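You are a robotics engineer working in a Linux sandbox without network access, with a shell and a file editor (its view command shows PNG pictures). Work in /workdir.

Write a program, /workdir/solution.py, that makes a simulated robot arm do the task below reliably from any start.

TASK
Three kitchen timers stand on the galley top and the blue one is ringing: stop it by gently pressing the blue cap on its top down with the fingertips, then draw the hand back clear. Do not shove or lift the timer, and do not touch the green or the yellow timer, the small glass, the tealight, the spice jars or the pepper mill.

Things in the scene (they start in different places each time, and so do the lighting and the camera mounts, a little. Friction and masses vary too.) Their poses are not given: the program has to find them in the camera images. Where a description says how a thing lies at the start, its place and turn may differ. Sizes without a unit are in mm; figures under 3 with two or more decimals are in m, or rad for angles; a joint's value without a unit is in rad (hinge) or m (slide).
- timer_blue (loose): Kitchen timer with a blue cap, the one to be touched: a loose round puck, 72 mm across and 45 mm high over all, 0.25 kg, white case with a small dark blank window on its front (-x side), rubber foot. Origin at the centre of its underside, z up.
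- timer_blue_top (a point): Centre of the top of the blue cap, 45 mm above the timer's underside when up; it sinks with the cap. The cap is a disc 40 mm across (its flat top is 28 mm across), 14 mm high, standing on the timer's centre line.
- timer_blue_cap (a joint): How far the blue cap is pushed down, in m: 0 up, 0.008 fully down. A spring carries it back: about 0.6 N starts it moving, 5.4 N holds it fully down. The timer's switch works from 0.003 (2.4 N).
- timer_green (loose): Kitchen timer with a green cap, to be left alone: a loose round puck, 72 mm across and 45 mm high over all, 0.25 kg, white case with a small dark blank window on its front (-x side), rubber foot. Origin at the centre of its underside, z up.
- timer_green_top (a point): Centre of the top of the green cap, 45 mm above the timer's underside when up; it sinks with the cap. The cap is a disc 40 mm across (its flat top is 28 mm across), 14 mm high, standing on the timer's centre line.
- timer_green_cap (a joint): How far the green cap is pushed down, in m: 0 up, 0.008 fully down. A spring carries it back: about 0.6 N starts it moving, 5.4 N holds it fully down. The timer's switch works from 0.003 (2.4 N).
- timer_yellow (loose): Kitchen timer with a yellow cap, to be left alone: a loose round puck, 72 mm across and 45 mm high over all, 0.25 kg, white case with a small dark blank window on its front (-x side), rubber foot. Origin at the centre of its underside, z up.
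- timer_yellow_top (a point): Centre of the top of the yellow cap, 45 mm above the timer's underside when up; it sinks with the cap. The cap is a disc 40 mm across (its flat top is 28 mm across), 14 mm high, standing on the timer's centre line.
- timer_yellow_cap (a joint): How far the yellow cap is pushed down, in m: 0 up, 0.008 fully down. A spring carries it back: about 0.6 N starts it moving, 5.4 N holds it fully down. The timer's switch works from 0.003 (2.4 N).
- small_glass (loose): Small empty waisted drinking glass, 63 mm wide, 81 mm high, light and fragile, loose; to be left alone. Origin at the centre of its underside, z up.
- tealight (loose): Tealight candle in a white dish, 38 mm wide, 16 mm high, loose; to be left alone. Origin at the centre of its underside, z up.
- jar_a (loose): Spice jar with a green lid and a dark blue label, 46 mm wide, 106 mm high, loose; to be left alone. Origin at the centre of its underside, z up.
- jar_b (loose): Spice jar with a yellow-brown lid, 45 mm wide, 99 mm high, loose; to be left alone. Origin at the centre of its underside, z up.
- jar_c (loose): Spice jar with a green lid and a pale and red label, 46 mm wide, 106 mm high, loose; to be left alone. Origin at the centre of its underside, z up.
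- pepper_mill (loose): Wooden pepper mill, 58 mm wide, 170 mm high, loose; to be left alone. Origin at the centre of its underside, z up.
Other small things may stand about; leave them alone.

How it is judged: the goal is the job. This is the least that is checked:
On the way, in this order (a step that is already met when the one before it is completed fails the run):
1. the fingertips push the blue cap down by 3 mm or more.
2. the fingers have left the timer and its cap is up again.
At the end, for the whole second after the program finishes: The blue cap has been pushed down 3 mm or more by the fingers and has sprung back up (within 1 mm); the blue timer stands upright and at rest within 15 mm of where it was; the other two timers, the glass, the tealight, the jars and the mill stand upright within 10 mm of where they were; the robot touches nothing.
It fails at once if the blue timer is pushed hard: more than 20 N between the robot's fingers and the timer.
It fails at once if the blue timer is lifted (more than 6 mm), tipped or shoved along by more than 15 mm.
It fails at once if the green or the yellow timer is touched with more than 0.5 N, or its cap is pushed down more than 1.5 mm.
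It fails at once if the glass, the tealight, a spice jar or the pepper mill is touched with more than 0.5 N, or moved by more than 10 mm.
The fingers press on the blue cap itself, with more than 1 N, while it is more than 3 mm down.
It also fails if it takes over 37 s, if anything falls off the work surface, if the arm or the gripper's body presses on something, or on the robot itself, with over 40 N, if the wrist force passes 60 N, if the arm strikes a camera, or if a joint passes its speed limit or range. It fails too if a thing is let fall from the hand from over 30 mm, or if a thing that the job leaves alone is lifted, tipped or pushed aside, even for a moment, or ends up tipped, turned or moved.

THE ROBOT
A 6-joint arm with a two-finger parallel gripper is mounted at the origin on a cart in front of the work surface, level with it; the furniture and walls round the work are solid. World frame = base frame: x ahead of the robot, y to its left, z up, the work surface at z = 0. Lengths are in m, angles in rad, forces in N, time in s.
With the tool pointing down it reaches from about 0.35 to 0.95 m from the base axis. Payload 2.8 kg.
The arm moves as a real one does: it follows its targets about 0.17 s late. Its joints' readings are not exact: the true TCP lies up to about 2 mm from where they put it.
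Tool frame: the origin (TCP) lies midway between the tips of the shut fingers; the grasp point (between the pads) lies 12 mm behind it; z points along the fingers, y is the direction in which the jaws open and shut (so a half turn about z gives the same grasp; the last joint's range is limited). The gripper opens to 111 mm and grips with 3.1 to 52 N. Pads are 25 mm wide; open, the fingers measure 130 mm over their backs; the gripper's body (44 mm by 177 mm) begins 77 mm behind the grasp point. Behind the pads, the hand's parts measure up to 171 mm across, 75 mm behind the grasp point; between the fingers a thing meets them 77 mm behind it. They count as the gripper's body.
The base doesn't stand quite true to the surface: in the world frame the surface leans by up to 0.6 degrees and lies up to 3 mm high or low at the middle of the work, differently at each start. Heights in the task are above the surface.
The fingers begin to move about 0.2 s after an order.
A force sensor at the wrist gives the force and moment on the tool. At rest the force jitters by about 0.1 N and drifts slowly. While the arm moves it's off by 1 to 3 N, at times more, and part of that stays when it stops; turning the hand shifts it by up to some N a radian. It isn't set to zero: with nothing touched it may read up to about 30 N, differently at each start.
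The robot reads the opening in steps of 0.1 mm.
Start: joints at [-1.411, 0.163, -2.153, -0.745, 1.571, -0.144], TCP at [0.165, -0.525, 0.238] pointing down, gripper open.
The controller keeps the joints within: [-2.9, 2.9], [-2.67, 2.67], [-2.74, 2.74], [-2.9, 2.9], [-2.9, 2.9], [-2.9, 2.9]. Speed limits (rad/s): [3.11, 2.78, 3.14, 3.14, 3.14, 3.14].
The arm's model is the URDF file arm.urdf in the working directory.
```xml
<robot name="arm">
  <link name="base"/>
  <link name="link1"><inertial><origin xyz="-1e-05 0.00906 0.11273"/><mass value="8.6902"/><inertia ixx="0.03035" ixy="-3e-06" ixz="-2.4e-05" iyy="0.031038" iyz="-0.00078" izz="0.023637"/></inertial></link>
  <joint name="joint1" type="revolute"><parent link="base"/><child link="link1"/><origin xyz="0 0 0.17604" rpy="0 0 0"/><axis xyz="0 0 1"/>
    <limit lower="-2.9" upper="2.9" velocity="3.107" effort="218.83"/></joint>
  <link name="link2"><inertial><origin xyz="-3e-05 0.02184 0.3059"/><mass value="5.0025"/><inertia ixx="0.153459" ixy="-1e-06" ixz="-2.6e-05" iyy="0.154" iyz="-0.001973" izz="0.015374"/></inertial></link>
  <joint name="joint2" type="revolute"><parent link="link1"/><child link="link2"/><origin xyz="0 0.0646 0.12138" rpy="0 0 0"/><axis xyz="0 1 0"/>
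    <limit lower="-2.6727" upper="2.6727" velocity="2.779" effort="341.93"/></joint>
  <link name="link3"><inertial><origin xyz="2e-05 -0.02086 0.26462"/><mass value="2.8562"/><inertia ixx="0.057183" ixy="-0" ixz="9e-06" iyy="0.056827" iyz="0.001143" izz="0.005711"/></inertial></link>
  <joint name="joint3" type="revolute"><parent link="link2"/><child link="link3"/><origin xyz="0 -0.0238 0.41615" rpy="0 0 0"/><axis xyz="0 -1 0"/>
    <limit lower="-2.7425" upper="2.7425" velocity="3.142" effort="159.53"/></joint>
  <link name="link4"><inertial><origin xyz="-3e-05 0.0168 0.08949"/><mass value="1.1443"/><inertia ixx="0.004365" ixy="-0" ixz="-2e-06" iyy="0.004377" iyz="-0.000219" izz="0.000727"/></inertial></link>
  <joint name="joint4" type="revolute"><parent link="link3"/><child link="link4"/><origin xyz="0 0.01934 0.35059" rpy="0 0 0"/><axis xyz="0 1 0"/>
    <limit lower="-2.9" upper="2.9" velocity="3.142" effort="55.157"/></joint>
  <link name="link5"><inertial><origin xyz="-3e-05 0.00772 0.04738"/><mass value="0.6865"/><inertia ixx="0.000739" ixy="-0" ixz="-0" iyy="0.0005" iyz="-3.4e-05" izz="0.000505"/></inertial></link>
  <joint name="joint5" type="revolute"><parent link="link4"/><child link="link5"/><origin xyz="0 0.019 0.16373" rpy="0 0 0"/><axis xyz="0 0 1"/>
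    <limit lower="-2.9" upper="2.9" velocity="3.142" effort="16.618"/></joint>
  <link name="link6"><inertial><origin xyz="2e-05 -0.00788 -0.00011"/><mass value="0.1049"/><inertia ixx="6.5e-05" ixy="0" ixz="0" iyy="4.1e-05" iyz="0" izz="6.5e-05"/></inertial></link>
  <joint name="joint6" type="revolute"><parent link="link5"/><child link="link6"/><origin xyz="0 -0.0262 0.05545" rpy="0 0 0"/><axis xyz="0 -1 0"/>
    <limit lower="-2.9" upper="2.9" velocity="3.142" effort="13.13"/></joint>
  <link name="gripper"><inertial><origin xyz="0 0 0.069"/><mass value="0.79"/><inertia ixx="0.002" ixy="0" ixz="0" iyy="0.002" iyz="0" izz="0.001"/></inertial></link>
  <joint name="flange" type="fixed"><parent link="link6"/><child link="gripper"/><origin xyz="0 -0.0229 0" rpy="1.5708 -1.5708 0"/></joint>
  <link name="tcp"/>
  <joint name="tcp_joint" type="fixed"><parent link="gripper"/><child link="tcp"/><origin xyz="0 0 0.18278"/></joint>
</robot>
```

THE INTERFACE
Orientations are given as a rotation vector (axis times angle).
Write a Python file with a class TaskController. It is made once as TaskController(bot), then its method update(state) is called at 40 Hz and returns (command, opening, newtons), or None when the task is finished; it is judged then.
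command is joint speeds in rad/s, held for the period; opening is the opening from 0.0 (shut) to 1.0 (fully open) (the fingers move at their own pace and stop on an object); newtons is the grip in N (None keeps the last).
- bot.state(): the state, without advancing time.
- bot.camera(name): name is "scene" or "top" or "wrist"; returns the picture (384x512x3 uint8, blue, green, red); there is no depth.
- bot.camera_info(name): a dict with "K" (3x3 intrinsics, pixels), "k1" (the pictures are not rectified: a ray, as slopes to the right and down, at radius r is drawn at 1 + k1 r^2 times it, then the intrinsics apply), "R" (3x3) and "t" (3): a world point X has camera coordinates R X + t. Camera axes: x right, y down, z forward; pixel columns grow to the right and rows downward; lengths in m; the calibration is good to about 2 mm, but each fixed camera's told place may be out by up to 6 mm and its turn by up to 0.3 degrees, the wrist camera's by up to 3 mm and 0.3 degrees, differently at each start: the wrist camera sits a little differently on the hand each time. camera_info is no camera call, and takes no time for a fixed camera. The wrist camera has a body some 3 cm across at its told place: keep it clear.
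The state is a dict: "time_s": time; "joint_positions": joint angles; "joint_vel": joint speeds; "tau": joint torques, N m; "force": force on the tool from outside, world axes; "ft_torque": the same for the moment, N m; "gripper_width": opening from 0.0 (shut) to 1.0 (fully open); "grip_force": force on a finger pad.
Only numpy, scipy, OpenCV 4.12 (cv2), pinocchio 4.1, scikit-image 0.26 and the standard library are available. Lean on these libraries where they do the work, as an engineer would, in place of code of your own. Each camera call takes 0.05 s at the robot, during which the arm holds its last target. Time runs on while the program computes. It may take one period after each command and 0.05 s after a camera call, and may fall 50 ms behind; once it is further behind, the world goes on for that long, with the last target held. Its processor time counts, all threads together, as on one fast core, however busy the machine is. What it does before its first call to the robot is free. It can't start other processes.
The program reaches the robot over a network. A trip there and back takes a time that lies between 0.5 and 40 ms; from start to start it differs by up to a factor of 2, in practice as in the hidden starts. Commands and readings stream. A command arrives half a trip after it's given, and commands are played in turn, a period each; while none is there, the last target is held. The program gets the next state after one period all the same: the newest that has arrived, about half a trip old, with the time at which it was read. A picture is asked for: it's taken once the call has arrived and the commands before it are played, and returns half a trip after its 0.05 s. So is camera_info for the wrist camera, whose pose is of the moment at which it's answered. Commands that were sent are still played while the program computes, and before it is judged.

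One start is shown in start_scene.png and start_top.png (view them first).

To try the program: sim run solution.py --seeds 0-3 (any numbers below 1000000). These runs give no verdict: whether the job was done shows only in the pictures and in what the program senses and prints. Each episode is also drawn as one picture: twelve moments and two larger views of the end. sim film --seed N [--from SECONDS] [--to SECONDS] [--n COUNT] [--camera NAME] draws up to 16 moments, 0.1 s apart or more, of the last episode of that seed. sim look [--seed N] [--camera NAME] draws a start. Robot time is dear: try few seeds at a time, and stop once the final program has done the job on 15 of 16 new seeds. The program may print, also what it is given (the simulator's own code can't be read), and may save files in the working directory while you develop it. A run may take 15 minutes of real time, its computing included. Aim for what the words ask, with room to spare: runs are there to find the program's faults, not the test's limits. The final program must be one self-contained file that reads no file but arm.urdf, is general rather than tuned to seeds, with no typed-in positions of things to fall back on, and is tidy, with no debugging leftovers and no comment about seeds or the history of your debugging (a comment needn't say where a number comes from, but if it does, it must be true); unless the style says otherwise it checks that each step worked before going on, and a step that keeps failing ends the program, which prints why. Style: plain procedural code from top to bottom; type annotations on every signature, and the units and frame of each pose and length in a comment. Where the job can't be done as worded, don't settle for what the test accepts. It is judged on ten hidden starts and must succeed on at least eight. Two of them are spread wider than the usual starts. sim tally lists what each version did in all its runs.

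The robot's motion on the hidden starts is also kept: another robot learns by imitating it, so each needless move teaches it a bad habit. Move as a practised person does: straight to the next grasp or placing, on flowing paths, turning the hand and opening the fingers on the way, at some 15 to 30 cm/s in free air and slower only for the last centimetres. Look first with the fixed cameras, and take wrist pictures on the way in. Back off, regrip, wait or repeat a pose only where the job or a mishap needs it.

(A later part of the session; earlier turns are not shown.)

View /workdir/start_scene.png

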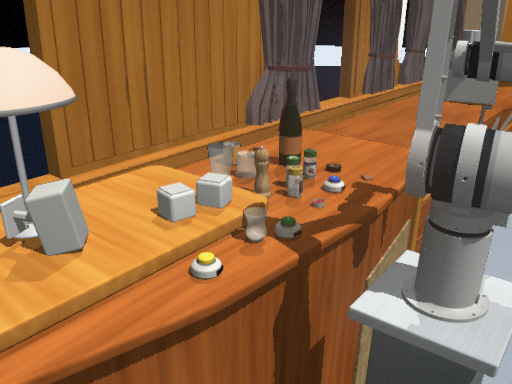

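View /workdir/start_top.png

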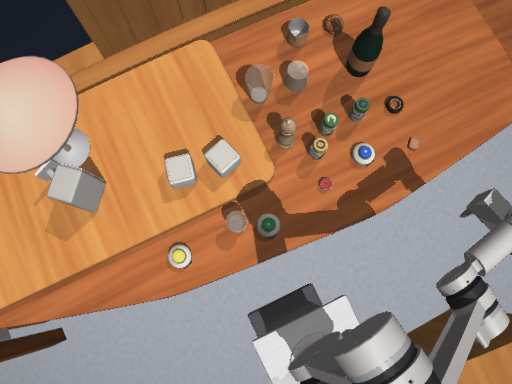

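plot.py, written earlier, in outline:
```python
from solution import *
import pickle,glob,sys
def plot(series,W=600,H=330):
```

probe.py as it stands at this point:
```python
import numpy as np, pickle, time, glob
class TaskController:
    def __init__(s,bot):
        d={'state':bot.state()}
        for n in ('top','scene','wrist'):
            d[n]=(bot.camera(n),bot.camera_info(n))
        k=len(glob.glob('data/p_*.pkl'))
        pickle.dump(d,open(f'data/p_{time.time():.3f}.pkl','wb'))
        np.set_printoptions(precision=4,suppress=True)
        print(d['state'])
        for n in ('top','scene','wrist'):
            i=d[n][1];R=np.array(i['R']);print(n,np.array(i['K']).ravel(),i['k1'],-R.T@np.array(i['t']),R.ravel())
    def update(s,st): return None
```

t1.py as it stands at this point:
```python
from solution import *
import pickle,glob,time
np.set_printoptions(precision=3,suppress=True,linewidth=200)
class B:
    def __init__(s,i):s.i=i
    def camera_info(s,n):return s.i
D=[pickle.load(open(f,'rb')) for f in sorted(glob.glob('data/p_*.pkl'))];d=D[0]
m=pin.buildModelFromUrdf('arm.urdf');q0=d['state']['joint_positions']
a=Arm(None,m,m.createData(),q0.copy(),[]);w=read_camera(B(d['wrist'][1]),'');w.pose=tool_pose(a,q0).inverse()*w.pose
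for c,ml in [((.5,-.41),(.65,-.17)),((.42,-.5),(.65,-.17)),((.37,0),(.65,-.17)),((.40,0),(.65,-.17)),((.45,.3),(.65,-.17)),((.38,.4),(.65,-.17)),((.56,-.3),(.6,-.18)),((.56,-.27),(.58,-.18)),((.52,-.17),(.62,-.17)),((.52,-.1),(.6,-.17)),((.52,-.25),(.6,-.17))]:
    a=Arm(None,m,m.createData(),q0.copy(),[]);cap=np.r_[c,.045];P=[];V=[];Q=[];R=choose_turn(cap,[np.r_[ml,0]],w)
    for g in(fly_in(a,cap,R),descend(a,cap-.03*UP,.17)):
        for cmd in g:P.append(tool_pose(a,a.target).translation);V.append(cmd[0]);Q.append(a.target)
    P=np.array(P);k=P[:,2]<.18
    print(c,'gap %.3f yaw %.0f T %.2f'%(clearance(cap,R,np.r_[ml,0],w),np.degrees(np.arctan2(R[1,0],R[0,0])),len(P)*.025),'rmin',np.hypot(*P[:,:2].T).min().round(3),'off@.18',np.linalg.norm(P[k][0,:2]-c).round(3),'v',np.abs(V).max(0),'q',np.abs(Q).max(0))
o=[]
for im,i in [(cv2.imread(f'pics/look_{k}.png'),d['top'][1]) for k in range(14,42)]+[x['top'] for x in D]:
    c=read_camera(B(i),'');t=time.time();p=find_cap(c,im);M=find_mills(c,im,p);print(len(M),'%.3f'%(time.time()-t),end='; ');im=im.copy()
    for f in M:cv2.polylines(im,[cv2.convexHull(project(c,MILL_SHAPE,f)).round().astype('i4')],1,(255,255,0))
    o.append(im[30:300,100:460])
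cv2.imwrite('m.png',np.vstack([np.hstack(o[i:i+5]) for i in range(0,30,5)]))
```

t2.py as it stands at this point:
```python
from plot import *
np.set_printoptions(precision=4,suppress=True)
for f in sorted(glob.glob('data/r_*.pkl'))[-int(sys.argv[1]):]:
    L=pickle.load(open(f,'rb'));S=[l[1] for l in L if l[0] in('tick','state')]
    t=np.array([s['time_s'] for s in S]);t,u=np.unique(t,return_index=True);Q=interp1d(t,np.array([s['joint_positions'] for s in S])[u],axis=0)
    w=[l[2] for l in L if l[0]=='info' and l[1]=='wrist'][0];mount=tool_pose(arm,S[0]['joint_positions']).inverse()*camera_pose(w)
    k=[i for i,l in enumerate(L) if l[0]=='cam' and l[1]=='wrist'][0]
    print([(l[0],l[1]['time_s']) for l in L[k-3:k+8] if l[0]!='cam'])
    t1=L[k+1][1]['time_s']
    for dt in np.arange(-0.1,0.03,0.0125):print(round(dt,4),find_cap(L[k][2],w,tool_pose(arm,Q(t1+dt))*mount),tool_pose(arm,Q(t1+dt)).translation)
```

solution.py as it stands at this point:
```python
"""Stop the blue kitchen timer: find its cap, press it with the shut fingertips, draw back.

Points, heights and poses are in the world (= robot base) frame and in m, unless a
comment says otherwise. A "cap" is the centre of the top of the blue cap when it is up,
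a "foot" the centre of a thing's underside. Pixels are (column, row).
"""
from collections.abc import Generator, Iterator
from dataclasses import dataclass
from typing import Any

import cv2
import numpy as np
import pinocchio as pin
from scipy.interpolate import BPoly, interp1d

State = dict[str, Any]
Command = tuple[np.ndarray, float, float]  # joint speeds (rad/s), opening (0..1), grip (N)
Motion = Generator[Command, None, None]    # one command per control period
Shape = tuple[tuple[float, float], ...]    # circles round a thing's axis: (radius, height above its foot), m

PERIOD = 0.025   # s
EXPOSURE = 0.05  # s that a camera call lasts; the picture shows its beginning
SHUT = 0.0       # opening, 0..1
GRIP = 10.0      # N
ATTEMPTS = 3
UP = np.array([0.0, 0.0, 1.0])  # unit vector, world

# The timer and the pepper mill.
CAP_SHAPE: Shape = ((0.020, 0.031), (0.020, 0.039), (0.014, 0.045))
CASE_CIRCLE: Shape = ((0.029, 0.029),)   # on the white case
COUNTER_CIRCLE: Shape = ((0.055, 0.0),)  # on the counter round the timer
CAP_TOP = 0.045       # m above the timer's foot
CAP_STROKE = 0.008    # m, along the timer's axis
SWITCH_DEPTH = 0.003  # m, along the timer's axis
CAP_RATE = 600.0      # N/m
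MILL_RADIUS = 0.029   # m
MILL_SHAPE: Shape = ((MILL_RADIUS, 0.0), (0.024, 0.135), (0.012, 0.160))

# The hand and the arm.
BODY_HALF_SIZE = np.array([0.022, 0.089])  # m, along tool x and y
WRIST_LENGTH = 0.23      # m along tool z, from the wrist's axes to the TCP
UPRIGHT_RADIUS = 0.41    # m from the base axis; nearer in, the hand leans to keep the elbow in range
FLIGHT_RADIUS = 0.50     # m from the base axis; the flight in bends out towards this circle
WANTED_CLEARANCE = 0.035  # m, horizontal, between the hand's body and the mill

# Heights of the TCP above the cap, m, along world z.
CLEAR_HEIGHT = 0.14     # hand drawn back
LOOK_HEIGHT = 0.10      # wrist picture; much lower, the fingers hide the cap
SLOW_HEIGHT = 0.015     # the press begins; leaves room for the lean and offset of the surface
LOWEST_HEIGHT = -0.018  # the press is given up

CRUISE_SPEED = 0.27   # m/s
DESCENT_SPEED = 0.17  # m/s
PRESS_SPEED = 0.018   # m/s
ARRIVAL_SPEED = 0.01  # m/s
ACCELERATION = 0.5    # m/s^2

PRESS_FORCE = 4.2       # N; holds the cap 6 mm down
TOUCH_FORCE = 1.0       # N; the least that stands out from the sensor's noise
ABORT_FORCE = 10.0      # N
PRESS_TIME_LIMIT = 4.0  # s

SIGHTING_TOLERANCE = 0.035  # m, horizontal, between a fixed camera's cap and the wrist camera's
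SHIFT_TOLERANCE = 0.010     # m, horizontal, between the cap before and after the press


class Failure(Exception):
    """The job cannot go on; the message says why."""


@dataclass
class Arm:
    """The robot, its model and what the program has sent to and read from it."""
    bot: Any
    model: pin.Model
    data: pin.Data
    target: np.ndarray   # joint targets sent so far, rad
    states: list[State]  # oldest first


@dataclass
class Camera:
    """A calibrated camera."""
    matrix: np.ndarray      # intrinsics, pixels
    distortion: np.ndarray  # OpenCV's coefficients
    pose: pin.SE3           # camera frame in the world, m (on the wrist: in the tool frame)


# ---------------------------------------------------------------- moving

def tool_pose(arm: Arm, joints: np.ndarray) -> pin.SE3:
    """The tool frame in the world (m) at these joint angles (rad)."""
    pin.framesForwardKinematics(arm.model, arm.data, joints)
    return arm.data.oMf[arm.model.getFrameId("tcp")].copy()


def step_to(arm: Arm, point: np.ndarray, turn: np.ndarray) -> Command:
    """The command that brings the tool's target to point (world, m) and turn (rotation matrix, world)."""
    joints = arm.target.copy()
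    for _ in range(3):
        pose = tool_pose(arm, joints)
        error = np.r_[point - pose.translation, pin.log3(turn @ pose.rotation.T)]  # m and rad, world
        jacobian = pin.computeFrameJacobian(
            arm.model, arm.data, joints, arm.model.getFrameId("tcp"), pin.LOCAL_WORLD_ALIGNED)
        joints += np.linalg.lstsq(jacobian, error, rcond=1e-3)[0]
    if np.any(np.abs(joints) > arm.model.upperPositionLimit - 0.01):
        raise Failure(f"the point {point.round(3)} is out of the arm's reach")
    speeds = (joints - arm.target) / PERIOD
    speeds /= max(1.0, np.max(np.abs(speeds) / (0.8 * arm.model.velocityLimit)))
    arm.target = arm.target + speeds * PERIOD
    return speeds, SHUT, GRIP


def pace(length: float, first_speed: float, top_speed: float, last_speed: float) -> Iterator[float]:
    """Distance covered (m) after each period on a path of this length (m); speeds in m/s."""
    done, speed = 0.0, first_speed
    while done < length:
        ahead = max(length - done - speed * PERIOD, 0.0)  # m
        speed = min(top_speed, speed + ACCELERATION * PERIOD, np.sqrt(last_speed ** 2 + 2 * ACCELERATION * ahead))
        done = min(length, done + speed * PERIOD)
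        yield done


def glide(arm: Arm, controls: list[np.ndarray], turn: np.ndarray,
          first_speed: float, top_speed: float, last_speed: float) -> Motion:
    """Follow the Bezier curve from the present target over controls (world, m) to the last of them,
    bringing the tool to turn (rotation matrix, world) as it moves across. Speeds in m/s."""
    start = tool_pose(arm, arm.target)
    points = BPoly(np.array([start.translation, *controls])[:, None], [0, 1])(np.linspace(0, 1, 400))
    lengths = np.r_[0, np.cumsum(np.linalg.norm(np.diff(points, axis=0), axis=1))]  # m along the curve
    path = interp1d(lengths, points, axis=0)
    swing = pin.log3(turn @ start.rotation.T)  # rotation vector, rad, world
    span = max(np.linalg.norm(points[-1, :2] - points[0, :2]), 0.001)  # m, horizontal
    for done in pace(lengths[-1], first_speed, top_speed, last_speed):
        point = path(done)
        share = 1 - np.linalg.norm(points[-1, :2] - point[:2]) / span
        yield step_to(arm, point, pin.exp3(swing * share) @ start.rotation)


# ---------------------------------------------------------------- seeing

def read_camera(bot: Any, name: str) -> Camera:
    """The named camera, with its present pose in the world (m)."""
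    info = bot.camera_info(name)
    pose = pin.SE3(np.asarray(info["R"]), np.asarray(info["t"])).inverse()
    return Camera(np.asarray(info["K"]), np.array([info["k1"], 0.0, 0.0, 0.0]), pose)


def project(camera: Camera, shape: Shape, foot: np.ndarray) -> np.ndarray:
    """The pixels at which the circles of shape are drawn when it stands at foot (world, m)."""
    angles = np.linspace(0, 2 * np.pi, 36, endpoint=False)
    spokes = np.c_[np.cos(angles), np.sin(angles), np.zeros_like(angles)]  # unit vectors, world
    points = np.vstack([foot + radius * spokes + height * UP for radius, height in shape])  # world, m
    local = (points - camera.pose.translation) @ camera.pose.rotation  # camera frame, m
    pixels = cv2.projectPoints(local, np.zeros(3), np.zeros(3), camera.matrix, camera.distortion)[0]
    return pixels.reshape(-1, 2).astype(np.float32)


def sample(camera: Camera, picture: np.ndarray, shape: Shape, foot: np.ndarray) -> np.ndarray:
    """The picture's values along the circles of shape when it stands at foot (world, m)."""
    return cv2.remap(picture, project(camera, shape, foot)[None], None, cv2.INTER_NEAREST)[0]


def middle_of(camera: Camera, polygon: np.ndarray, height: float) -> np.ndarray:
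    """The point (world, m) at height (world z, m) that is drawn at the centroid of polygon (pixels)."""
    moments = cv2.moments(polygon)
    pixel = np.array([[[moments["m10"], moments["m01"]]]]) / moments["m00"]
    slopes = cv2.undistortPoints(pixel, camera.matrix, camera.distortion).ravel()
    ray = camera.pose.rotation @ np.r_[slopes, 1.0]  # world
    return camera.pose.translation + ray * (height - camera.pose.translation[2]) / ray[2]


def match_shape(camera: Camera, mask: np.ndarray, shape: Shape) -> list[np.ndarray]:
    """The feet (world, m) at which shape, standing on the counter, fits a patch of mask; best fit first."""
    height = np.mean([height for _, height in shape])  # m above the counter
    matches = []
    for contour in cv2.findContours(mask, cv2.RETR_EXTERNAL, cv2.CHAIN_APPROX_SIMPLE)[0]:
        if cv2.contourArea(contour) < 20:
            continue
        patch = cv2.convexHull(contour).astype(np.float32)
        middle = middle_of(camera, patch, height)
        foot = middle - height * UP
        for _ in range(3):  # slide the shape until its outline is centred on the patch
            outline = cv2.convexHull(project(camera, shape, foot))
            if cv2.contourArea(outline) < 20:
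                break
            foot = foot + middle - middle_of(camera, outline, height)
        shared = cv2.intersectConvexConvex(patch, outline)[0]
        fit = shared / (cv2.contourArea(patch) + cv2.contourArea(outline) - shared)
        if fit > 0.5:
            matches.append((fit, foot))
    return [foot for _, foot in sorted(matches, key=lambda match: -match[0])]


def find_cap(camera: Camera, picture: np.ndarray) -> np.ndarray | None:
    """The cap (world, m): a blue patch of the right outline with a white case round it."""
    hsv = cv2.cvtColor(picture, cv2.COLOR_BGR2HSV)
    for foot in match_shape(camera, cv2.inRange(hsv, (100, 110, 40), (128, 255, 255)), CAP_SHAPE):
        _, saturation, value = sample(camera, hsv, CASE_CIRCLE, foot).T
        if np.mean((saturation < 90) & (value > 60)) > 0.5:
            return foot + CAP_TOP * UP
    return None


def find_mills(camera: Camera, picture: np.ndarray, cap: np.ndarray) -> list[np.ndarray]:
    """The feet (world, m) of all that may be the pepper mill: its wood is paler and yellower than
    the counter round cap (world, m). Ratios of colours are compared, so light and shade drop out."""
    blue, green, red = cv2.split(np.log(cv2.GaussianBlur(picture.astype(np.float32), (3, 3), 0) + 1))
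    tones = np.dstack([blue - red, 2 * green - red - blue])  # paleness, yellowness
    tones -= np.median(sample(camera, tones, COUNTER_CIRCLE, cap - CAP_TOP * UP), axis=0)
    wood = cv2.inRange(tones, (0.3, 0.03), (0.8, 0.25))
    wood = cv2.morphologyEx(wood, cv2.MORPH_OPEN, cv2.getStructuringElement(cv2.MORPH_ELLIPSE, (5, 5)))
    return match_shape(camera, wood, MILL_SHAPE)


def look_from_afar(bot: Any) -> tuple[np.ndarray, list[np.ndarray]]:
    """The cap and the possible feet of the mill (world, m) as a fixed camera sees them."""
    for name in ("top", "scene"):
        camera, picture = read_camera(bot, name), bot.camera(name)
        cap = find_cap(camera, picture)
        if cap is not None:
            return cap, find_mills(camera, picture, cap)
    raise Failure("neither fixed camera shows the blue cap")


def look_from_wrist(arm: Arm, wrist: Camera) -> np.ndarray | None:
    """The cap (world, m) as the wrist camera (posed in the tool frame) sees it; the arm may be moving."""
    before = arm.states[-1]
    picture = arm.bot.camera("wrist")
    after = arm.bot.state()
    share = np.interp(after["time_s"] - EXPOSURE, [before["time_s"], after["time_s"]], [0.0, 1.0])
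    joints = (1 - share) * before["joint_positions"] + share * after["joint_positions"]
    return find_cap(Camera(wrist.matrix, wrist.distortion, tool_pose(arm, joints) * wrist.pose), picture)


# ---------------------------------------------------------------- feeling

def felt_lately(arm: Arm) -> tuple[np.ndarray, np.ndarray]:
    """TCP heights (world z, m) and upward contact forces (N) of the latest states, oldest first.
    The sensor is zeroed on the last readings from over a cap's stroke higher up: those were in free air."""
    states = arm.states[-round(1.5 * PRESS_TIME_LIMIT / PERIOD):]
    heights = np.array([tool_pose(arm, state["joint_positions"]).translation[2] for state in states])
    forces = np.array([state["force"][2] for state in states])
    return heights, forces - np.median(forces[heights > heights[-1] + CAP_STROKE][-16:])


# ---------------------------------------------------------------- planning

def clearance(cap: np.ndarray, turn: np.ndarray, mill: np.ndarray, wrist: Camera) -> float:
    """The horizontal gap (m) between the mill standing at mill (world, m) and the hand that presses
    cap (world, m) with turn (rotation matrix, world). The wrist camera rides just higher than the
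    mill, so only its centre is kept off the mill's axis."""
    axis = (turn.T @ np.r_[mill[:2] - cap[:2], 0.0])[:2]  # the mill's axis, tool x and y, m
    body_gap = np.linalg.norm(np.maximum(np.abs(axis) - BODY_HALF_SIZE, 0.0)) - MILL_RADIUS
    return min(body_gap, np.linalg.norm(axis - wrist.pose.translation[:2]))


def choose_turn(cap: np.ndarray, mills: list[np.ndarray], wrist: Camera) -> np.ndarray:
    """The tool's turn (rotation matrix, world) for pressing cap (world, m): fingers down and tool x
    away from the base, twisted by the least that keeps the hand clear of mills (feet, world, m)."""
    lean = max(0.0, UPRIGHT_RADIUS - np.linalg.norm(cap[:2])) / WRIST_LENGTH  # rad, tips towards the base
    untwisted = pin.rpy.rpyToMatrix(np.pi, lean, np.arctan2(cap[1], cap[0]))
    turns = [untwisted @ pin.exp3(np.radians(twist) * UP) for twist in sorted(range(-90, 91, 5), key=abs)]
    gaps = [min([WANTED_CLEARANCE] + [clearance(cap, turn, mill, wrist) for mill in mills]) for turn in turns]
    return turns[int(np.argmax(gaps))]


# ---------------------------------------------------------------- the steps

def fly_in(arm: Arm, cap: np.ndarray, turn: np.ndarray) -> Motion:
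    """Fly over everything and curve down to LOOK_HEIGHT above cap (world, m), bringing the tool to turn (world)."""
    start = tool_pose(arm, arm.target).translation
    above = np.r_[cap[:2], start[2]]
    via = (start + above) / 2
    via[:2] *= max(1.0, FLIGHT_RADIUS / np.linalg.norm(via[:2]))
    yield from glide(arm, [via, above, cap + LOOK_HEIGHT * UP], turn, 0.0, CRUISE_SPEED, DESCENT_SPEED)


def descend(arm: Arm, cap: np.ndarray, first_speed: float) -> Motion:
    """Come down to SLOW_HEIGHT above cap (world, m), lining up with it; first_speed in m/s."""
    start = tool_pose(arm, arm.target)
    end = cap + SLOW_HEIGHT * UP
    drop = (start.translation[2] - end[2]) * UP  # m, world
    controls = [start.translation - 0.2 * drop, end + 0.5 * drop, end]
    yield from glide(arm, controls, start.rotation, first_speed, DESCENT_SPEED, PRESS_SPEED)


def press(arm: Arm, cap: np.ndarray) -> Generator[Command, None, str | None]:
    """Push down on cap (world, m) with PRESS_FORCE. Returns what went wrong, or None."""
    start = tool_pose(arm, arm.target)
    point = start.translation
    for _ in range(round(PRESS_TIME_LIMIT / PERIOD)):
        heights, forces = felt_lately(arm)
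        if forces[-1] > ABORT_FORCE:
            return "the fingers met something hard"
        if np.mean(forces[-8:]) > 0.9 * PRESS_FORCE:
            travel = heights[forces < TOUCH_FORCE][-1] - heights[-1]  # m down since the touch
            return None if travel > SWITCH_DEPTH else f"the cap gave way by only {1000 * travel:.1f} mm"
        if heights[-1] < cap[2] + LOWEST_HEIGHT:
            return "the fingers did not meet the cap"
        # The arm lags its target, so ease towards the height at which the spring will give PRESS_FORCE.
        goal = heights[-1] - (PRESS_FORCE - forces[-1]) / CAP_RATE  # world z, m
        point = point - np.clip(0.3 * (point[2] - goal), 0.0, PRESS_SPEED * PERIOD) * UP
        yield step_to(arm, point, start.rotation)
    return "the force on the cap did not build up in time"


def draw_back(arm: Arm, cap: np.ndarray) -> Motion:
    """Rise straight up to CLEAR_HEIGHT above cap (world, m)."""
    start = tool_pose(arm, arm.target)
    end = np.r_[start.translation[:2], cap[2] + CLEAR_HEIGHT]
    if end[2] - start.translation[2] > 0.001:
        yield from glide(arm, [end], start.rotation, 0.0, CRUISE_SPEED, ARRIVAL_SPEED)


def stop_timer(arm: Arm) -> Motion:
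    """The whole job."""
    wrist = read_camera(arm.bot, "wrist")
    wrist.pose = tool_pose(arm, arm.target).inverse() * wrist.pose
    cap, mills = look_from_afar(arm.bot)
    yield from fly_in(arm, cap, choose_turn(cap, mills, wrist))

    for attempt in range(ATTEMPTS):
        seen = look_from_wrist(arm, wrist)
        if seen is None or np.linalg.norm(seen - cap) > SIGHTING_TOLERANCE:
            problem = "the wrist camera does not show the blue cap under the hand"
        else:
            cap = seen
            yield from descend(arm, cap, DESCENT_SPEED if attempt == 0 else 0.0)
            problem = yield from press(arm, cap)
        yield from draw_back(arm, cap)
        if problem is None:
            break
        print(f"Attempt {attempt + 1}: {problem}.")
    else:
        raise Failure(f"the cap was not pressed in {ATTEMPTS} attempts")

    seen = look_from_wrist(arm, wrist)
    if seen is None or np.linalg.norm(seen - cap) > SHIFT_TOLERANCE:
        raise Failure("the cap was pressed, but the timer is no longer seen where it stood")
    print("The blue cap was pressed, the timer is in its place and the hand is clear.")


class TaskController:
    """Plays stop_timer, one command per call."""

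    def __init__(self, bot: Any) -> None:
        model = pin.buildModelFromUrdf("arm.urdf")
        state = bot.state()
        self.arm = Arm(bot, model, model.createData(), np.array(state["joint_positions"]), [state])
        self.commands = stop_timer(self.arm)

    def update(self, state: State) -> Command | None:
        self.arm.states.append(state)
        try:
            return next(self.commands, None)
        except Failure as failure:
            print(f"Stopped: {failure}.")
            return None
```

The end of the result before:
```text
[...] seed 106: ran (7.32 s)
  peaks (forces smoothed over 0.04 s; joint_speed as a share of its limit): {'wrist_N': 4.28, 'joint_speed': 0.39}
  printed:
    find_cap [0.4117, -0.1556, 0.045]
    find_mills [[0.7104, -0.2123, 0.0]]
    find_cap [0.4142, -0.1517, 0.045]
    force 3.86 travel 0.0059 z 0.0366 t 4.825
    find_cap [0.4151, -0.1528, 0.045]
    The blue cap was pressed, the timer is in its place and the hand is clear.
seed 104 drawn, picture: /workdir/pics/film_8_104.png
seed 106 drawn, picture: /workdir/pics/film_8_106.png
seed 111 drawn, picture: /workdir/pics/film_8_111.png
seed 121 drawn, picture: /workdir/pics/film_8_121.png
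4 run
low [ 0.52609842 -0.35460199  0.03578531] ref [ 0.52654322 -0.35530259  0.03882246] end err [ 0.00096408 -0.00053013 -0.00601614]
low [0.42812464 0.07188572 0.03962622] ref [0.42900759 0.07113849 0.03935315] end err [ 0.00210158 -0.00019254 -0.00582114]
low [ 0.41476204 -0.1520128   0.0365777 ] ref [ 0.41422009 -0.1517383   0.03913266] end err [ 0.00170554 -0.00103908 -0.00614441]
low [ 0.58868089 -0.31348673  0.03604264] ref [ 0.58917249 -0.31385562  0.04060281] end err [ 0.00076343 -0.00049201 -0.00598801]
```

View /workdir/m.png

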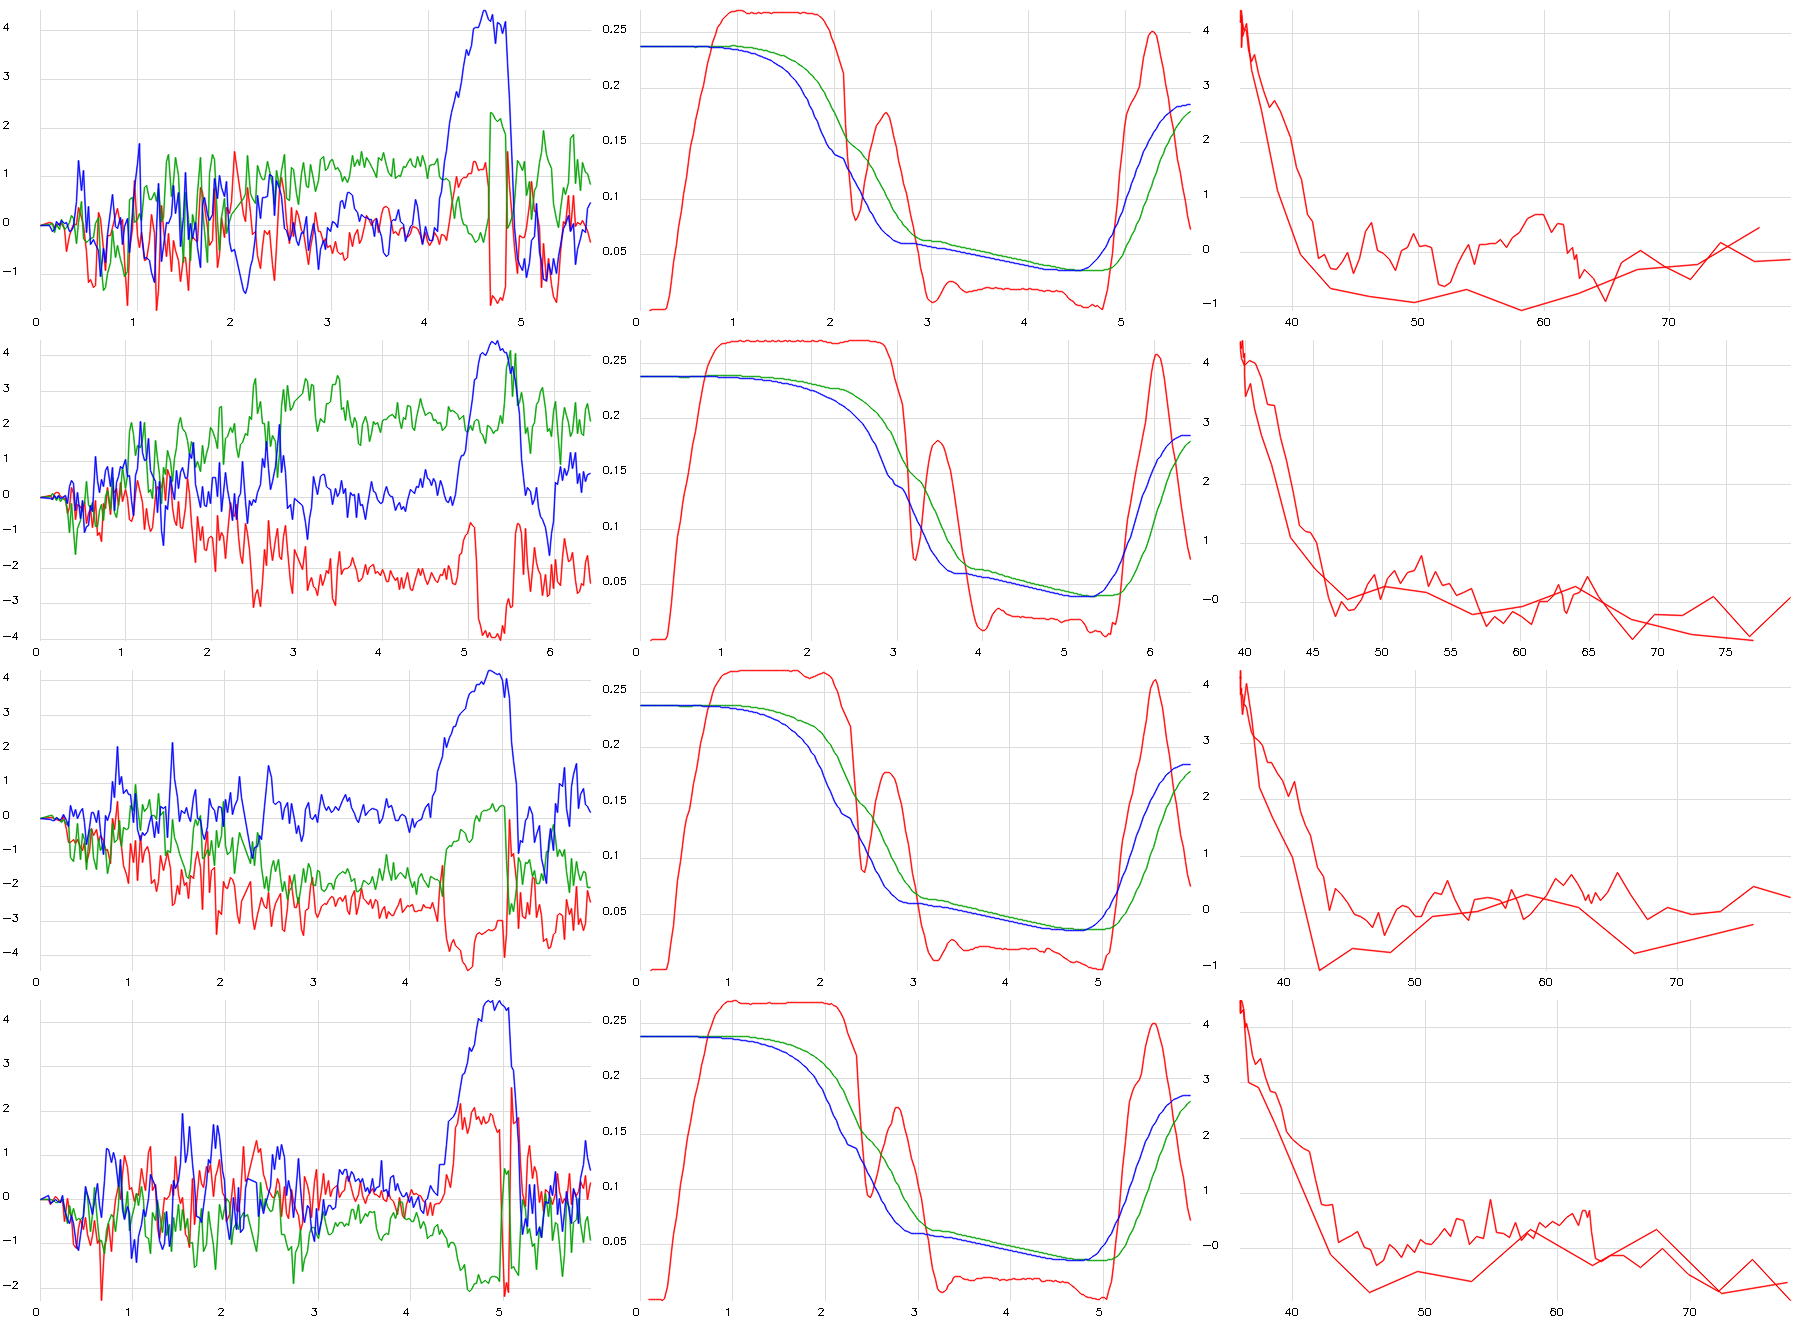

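```bash
cd /workdir; sim film --seed 121 --from 3.6 --to 5.6 --n 6 --camera wrist; sim film --seed 121 --from 2.4 --to 5.4 --n 6 --camera scene; ls -t pics | head -2
```

```text
picture: /workdir/pics/part_0_121.png
picture: /workdir/pics/part_1_121.png
part_1_121.png
part_0_121.png
```

View /workdir/pics/part_0_121.png

View /workdir/pics/part_1_121.png

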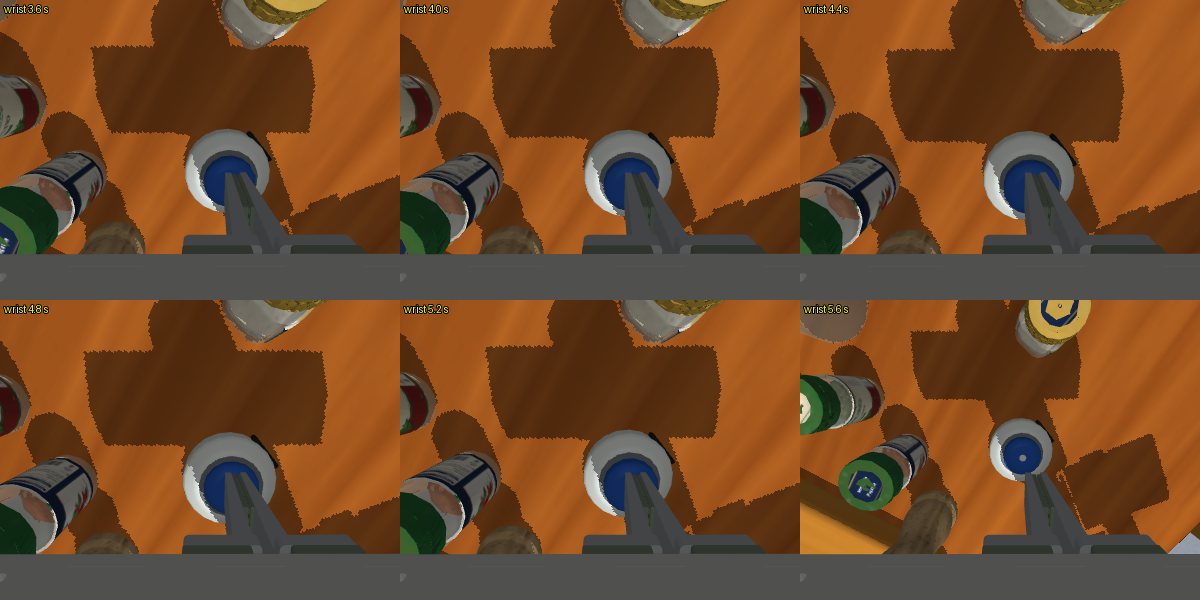

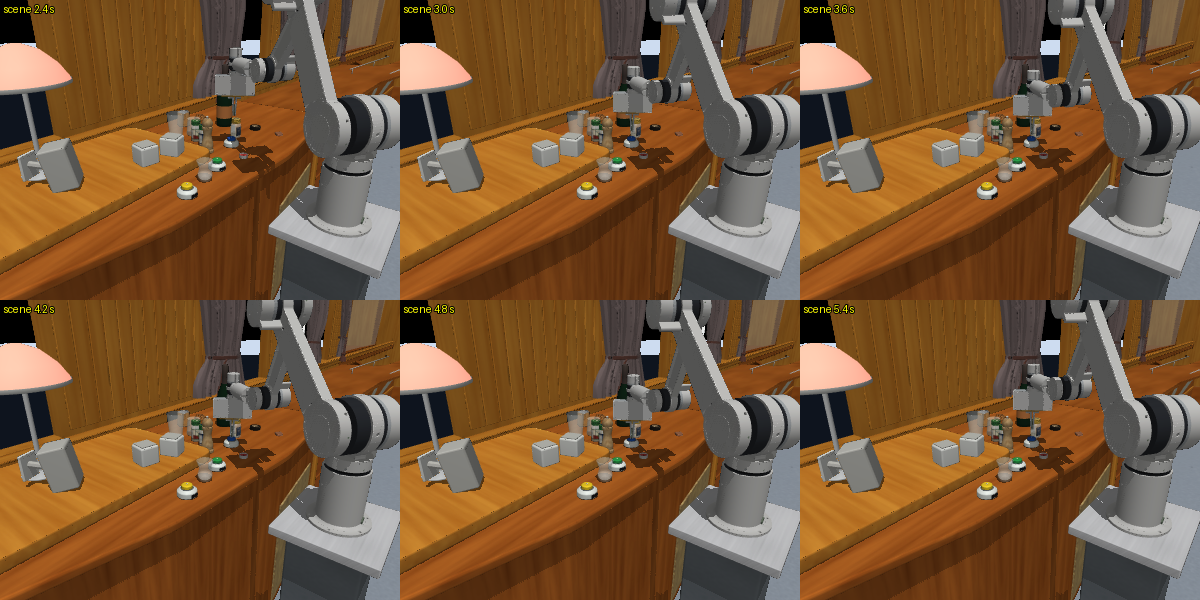

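```bash
cd /workdir; python3 - <<'E'
s=open('solution.py').read()
s=s.replace("""    cap, mills = look_from_afar(arm.bot)
""","""    cap, mills = look_from_afar(arm.bot)
    if not mills:
        print("No pepper mill is seen, so the hand is not twisted away from it.")
""")
open('solution.py','w').write(s)
E
cat > t6.py <<'E'
from plot import *
class B:
    def __init__(s,i):s.i=i
    def camera_info(s,n):return s.i
d=pickle.load(open(sorted(glob.glob('data/p_*.pkl'))[0],'rb'))
tops=[(read_camera(B(d['top'][1]),''),cv2.imread(f'pics/look_{k}.png')) for k in range(14,44)];wr=[]
for f in sorted(glob.glob('data/r_*.pkl')):
    L=pickle.load(open(f,'rb'));w=read_camera(B([l[2] for l in L if l[0]=='info' and l[1]=='wrist'][0]),'');w.pose=tool_pose(arm,L[0][1]['joint_positions']).inverse()*w.pose
    K=[i for i,l in enumerate(L) if l[0]=='cam' and l[1]=='wrist']
    for k in(K[0],K[-1]):wr.append((Camera(w.matrix,w.distortion,tool_pose(arm,L[k+1][1]['joint_positions'])*w.pose),L[k][2]))
rng=np.random.default_rng(0)
for name,g,h,n in [('dim',.5,0,2),('bright',1.4,0,2),('warm',(.8,1,1.15),0,2),('cold',(1.15,1,.82),0,2),('haze',.9,25,2),('noise',1,0,6)]:
    out=[]
    for S in(tops,wr):
        e=[];mm=0
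        for c,im in S:
            p=find_cap(c,im);j=np.clip(im*np.array(g)+h+rng.normal(0,n,im.shape),0,255).astype('u1');q=find_cap(c,j)
            e.append(np.nan if q is None else np.linalg.norm(p-q)*1e3)
            if S is tops:
                m0=min(find_mills(c,im,p),key=lambda f:np.hypot(*f[:2]));mm+=not any(np.linalg.norm(m0-f)<.02 for f in find_mills(c,j,p))
        out.append(f'miss {np.isnan(e).sum()}/{len(e)} max {np.nanmax(e):.1f}mm millmiss {mm}')
    print(name,out)
E
python3 t6.py
cat solution.py shim.py > dev.py; cat >> dev.py <<'E'
UPRIGHT_RADIUS = 0.47
_lw = look_from_wrist; _n = [0]
def look_from_wrist(a, w):
    _n[0] += 1; r = _lw(a, w)
    return None if _n[0] == 1 else r + (0.03 * UP if _n[0] == 2 else 0)
E
sim run dev.py --seeds 111
```

```text
dim ['miss 0/30 max 0.7mm millmiss 15', 'miss 2/12 max 0.2mm millmiss 0']
bright ['miss 0/30 max 0.5mm millmiss 10', 'miss 0/12 max 0.1mm millmiss 0']
warm ['miss 11/30 max 1.2mm millmiss 4', 'miss 2/12 max 2.3mm millmiss 0']
cold ['miss 0/30 max 1.1mm millmiss 6', 'miss 0/12 max 0.6mm millmiss 0']
haze ['miss 0/30 max 1.1mm millmiss 0', 'miss 1/12 max 5.0mm millmiss 0']
noise ['miss 0/30 max 0.8mm millmiss 24', 'miss 0/12 max 0.4mm millmiss 0']
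seed 111: ran (13.5 s)
  peaks (forces smoothed over 0.04 s; joint_speed as a share of its limit): {'wrist_N': 4.45, 'joint_speed': 0.34}
  printed:
    find_cap [0.4311, 0.0669, 0.045]
    find_mills [[0.6746, -0.2236, 0.0]]
    find_cap [0.4284, 0.0712, 0.045]
    force -0.46 travel 0.0 z 0.1773 t 2.9667
    Attempt 1: the wrist camera does not show the blue cap under the hand.
    find_cap [0.4288, 0.0713, 0.045]
    force -0.49 travel 0.0 z 0.0569 t 6.7667
    Attempt 2: the fingers did not meet the cap.
    find_cap [0.4289, 0.0711, 0.045]
    force 3.78 travel 0.0054 z 0.0411 t 10.9917
    find_cap [0.4262, 0.0712, 0.045]
    The blue cap was pressed, the timer is in its place and the hand is clear.
seed 111 drawn, picture: /workdir/pics/film_9_111.png
1 run
```

```bash
cd /workdir; python3 - <<'E'
s=open('solution.py').read()
s=s.replace("""    for foot in match_shape(camera, cv2.inRange(hsv, (100, 110, 40), (128, 255, 255)), CAP_SHAPE):
        _, saturation, value = sample(camera, hsv, CASE_CIRCLE, foot).T
        if np.mean((saturation < 90) & (value > 60)) > 0.5:
            return foot + CAP_TOP * UP
""","""    for least_saturation in (110, 70, 150):  # glare pales the cap; cold light tints the case
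        blue = cv2.inRange(hsv, (95, least_saturation, 25), (130, 255, 255))
        for foot in match_shape(camera, blue, CAP_SHAPE):
            _, saturation, value = sample(camera, hsv, CASE_CIRCLE, foot).T
            if np.mean((saturation < 115) & (value > 35)) > 0.5:
                return foot + CAP_TOP * UP
""")
s=s.replace("""    blue, green, red = cv2.split(np.log(cv2.GaussianBlur(picture.astype(np.float32), (3, 3), 0) + 1))
    tones = np.dstack([blue - red, 2 * green - red - blue])  # paleness, yellowness
""","""    blue, green, red = cv2.split(np.log(cv2.GaussianBlur(picture.astype(np.float32), (0, 0), 1.0) + 1))
    paleness = blue - red
    yellowness = cv2.GaussianBlur(2 * green - red - blue, (0, 0), 1.5)
    tones = np.dstack([paleness, yellowness])
""").replace("(0.3, 0.03), (0.8, 0.25)","(0.3, 0.015), (0.85, 0.3)")
open('solution.py','w').write(s)
E
sed -i 's/m0=min(find_mills(c,im,p),key=lambda f:np.hypot(\*f\[:2\]))/m0=min(find_mills(c,im,p),key=lambda f:np.hypot(f[0]-.66,f[1]+.18))/' t6.py; python3 t6.py; python3 t1.py | tail -1
```

View /workdir/m.png

```text
dim ['miss 0/30 max 0.7mm millmiss 1', 'miss 0/14 max 0.5mm millmiss 0']
bright ['miss 0/30 max 0.5mm millmiss 8', 'miss 0/14 max 0.2mm millmiss 0']
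warm ['miss 0/30 max 1.2mm millmiss 0', 'miss 0/14 max 2.1mm millmiss 0']
cold ['miss 0/30 max 1.2mm millmiss 0', 'miss 0/14 max 0.9mm millmiss 0']
haze ['miss 0/30 max 1.2mm millmiss 0', 'miss 0/14 max 3.9mm millmiss 0']
noise ['miss 0/30 max 1.1mm millmiss 2', 'miss 0/14 max 0.7mm millmiss 0']
4 0.013; 1 0.008; 2 0.007; 1 0.007; 1 0.006; 1 0.006; 1 0.007; 1 0.007; 1 0.006; 1 0.007; 1 0.006; 1 0.006; 1 0.006; 1 0.007; 1 0.006; 1 0.008; 1 0.007; 1 0.006; 1 0.007; 1 0.007; 1 0.007; 2 0.009; 3 0.008; 1 0.007; 1 0.007; 2 0.008; 1 0.007; 2 0.007; 1 0.007; 1 0.007;
```

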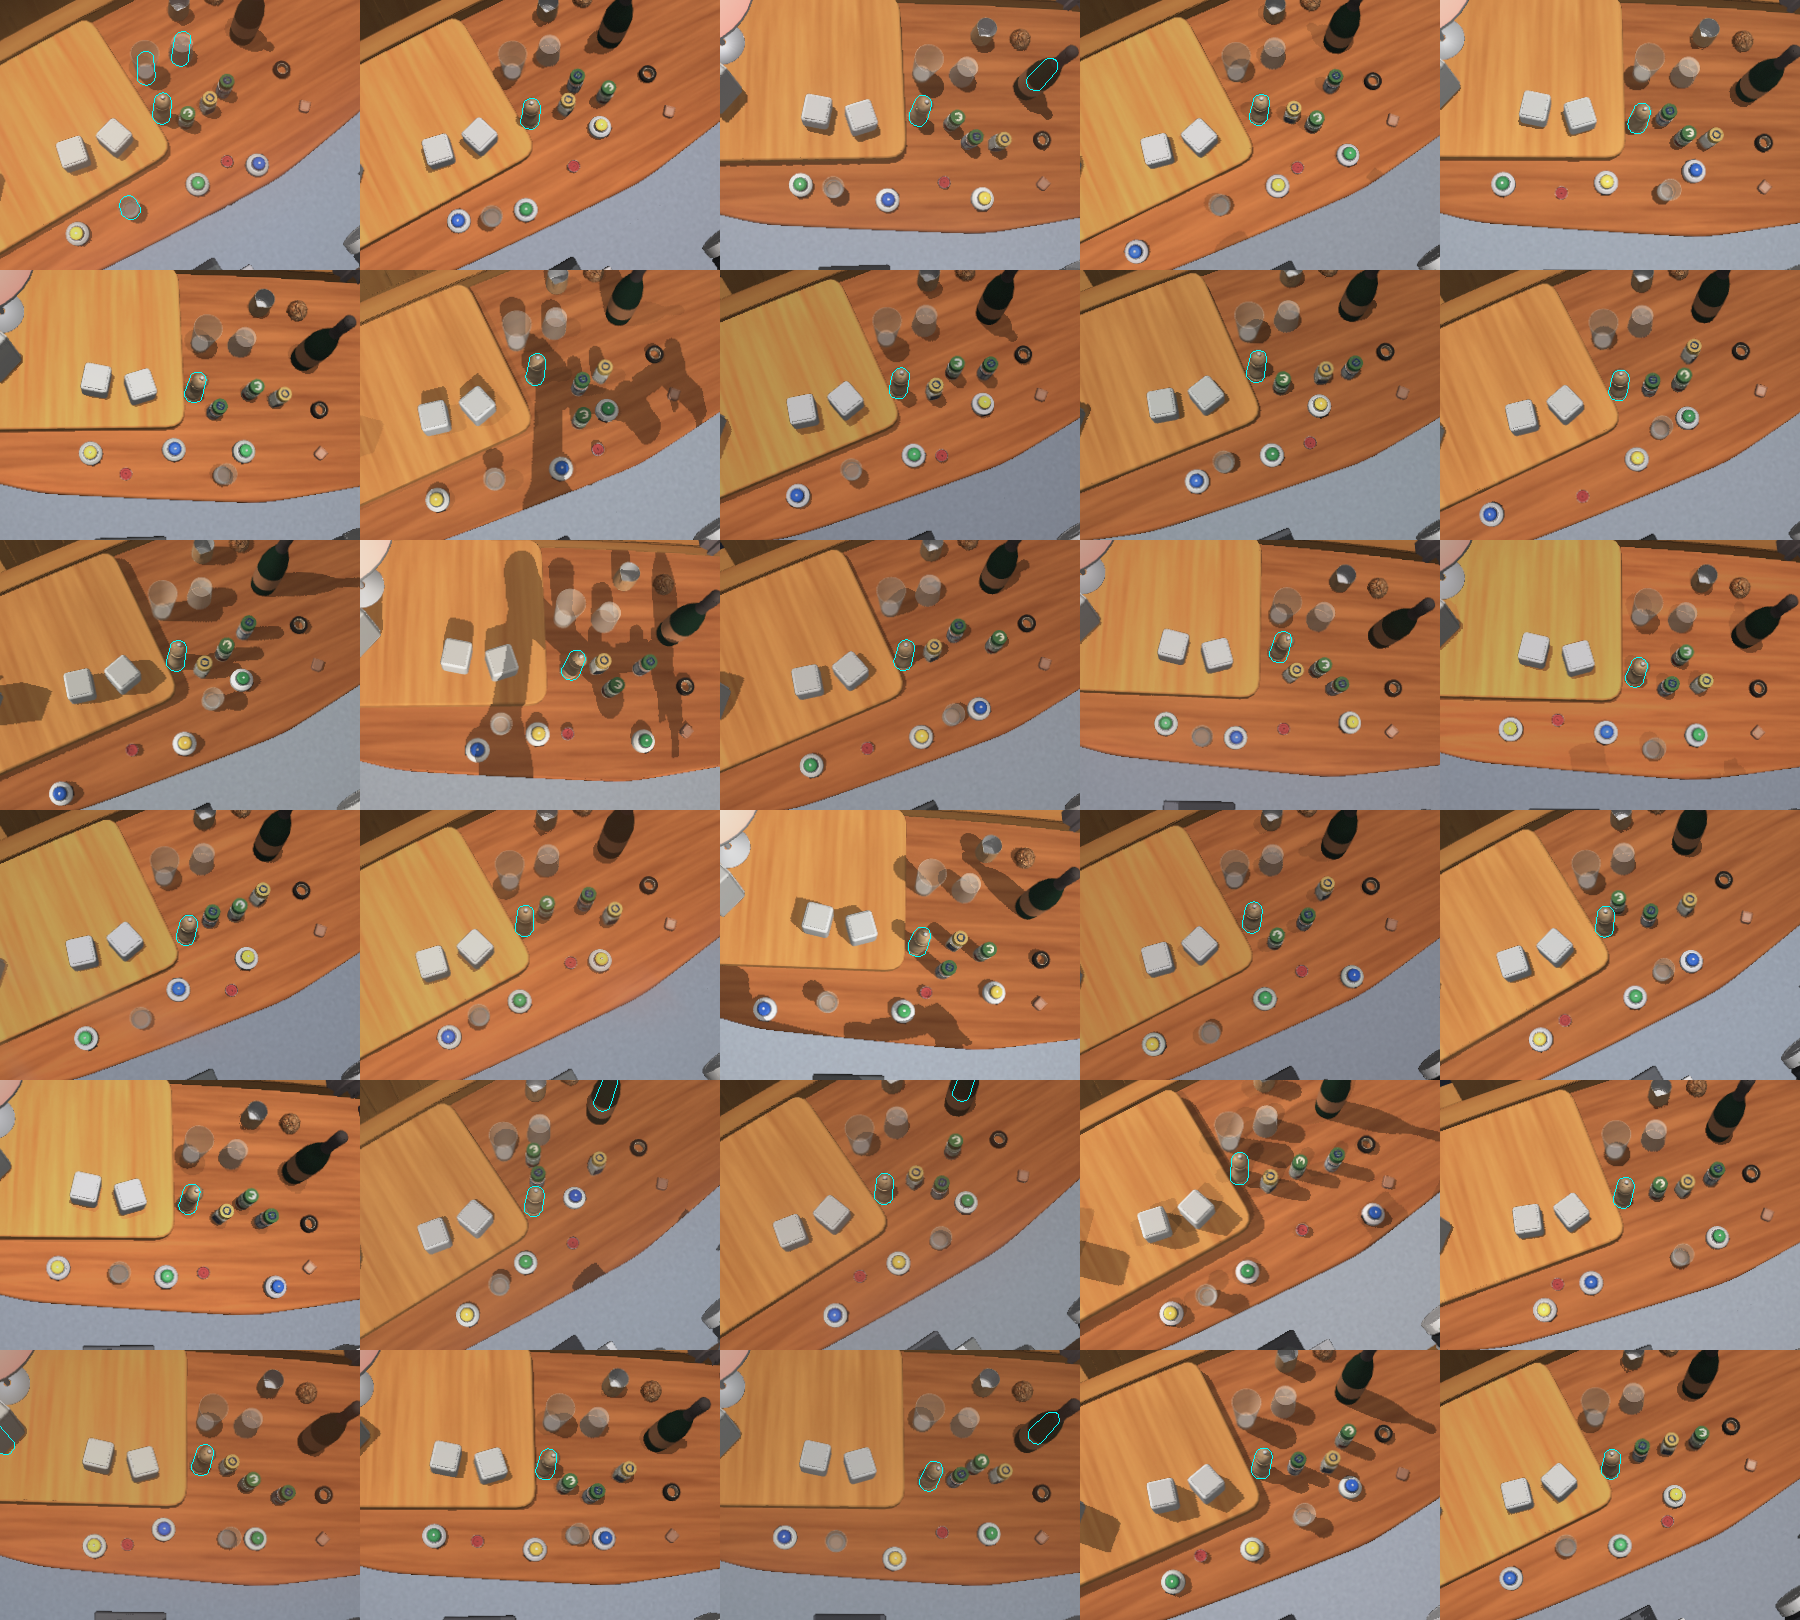

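```bash
cd /workdir; sim run solution.py --seeds 2000-2007
```

```text
seed 2000: ran (8.47 s)
  peaks (forces smoothed over 0.04 s; joint_speed as a share of its limit): {'wrist_N': 4.24, 'joint_speed': 0.41}
  printed:
    Attempt 1: the wrist camera does not show the blue cap under the hand.
    The blue cap was pressed, the timer is in its place and the hand is clear.
seed 2001: ran (7.07 s)
  peaks (forces smoothed over 0.04 s; joint_speed as a share of its limit): {'wrist_N': 4.99, 'joint_speed': 0.2}
  printed:
    The blue cap was pressed, the timer is in its place and the hand is clear.
seed 2002: ran (6.54 s)
  peaks (forces smoothed over 0.04 s; joint_speed as a share of its limit): {'wrist_N': 4.8, 'joint_speed': 0.23}
  printed:
    The blue cap was pressed, the timer is in its place and the hand is clear.
seed 2003: ran (7.17 s)
  peaks (forces smoothed over 0.04 s; joint_speed as a share of its limit): {'wrist_N': 4.6, 'joint_speed': 0.24}
  printed:
    The blue cap was pressed, the timer is in its place and the hand is clear.
seed 2004: ran (8.71 s)
  peaks (forces smoothed over 0.04 s; joint_speed as a share of its limit): {'wrist_N': 4.39, 'joint_speed': 0.25}
  printed:
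    The blue cap was pressed, the timer is in its place and the hand is clear.
seed 2005: ran (8.48 s)
  peaks (forces smoothed over 0.04 s; joint_speed as a share of its limit): {'wrist_N': 4.96, 'joint_speed': 0.3}
  printed:
    The blue cap was pressed, the timer is in its place and the hand is clear.
seed 2006: ran (7.34 s)
  peaks (forces smoothed over 0.04 s; joint_speed as a share of its limit): {'wrist_N': 4.84, 'joint_speed': 0.18}
  printed:
    The blue cap was pressed, the timer is in its place and the hand is clear.
seed 2007: ran (7.72 s)
  peaks (forces smoothed over 0.04 s; joint_speed as a share of its limit): {'wrist_N': 4.29, 'joint_speed': 0.38}
  printed:
    The blue cap was pressed, the timer is in its place and the hand is clear.
seed 2000 drawn, picture: /workdir/pics/film_17_2000.png
seed 2001 drawn, picture: /workdir/pics/film_17_2001.png
seed 2002 drawn, picture: /workdir/pics/film_17_2002.png
seed 2003 drawn, picture: /workdir/pics/film_17_2003.png
seed 2004 drawn, picture: /workdir/pics/film_17_2004.png
seed 2005 drawn, picture: /workdir/pics/film_17_2005.png
seed 2006 drawn, picture: /workdir/pics/film_17_2006.png
seed 2007 drawn, picture: /workdir/pics/film_17_2007.png
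8 run
```

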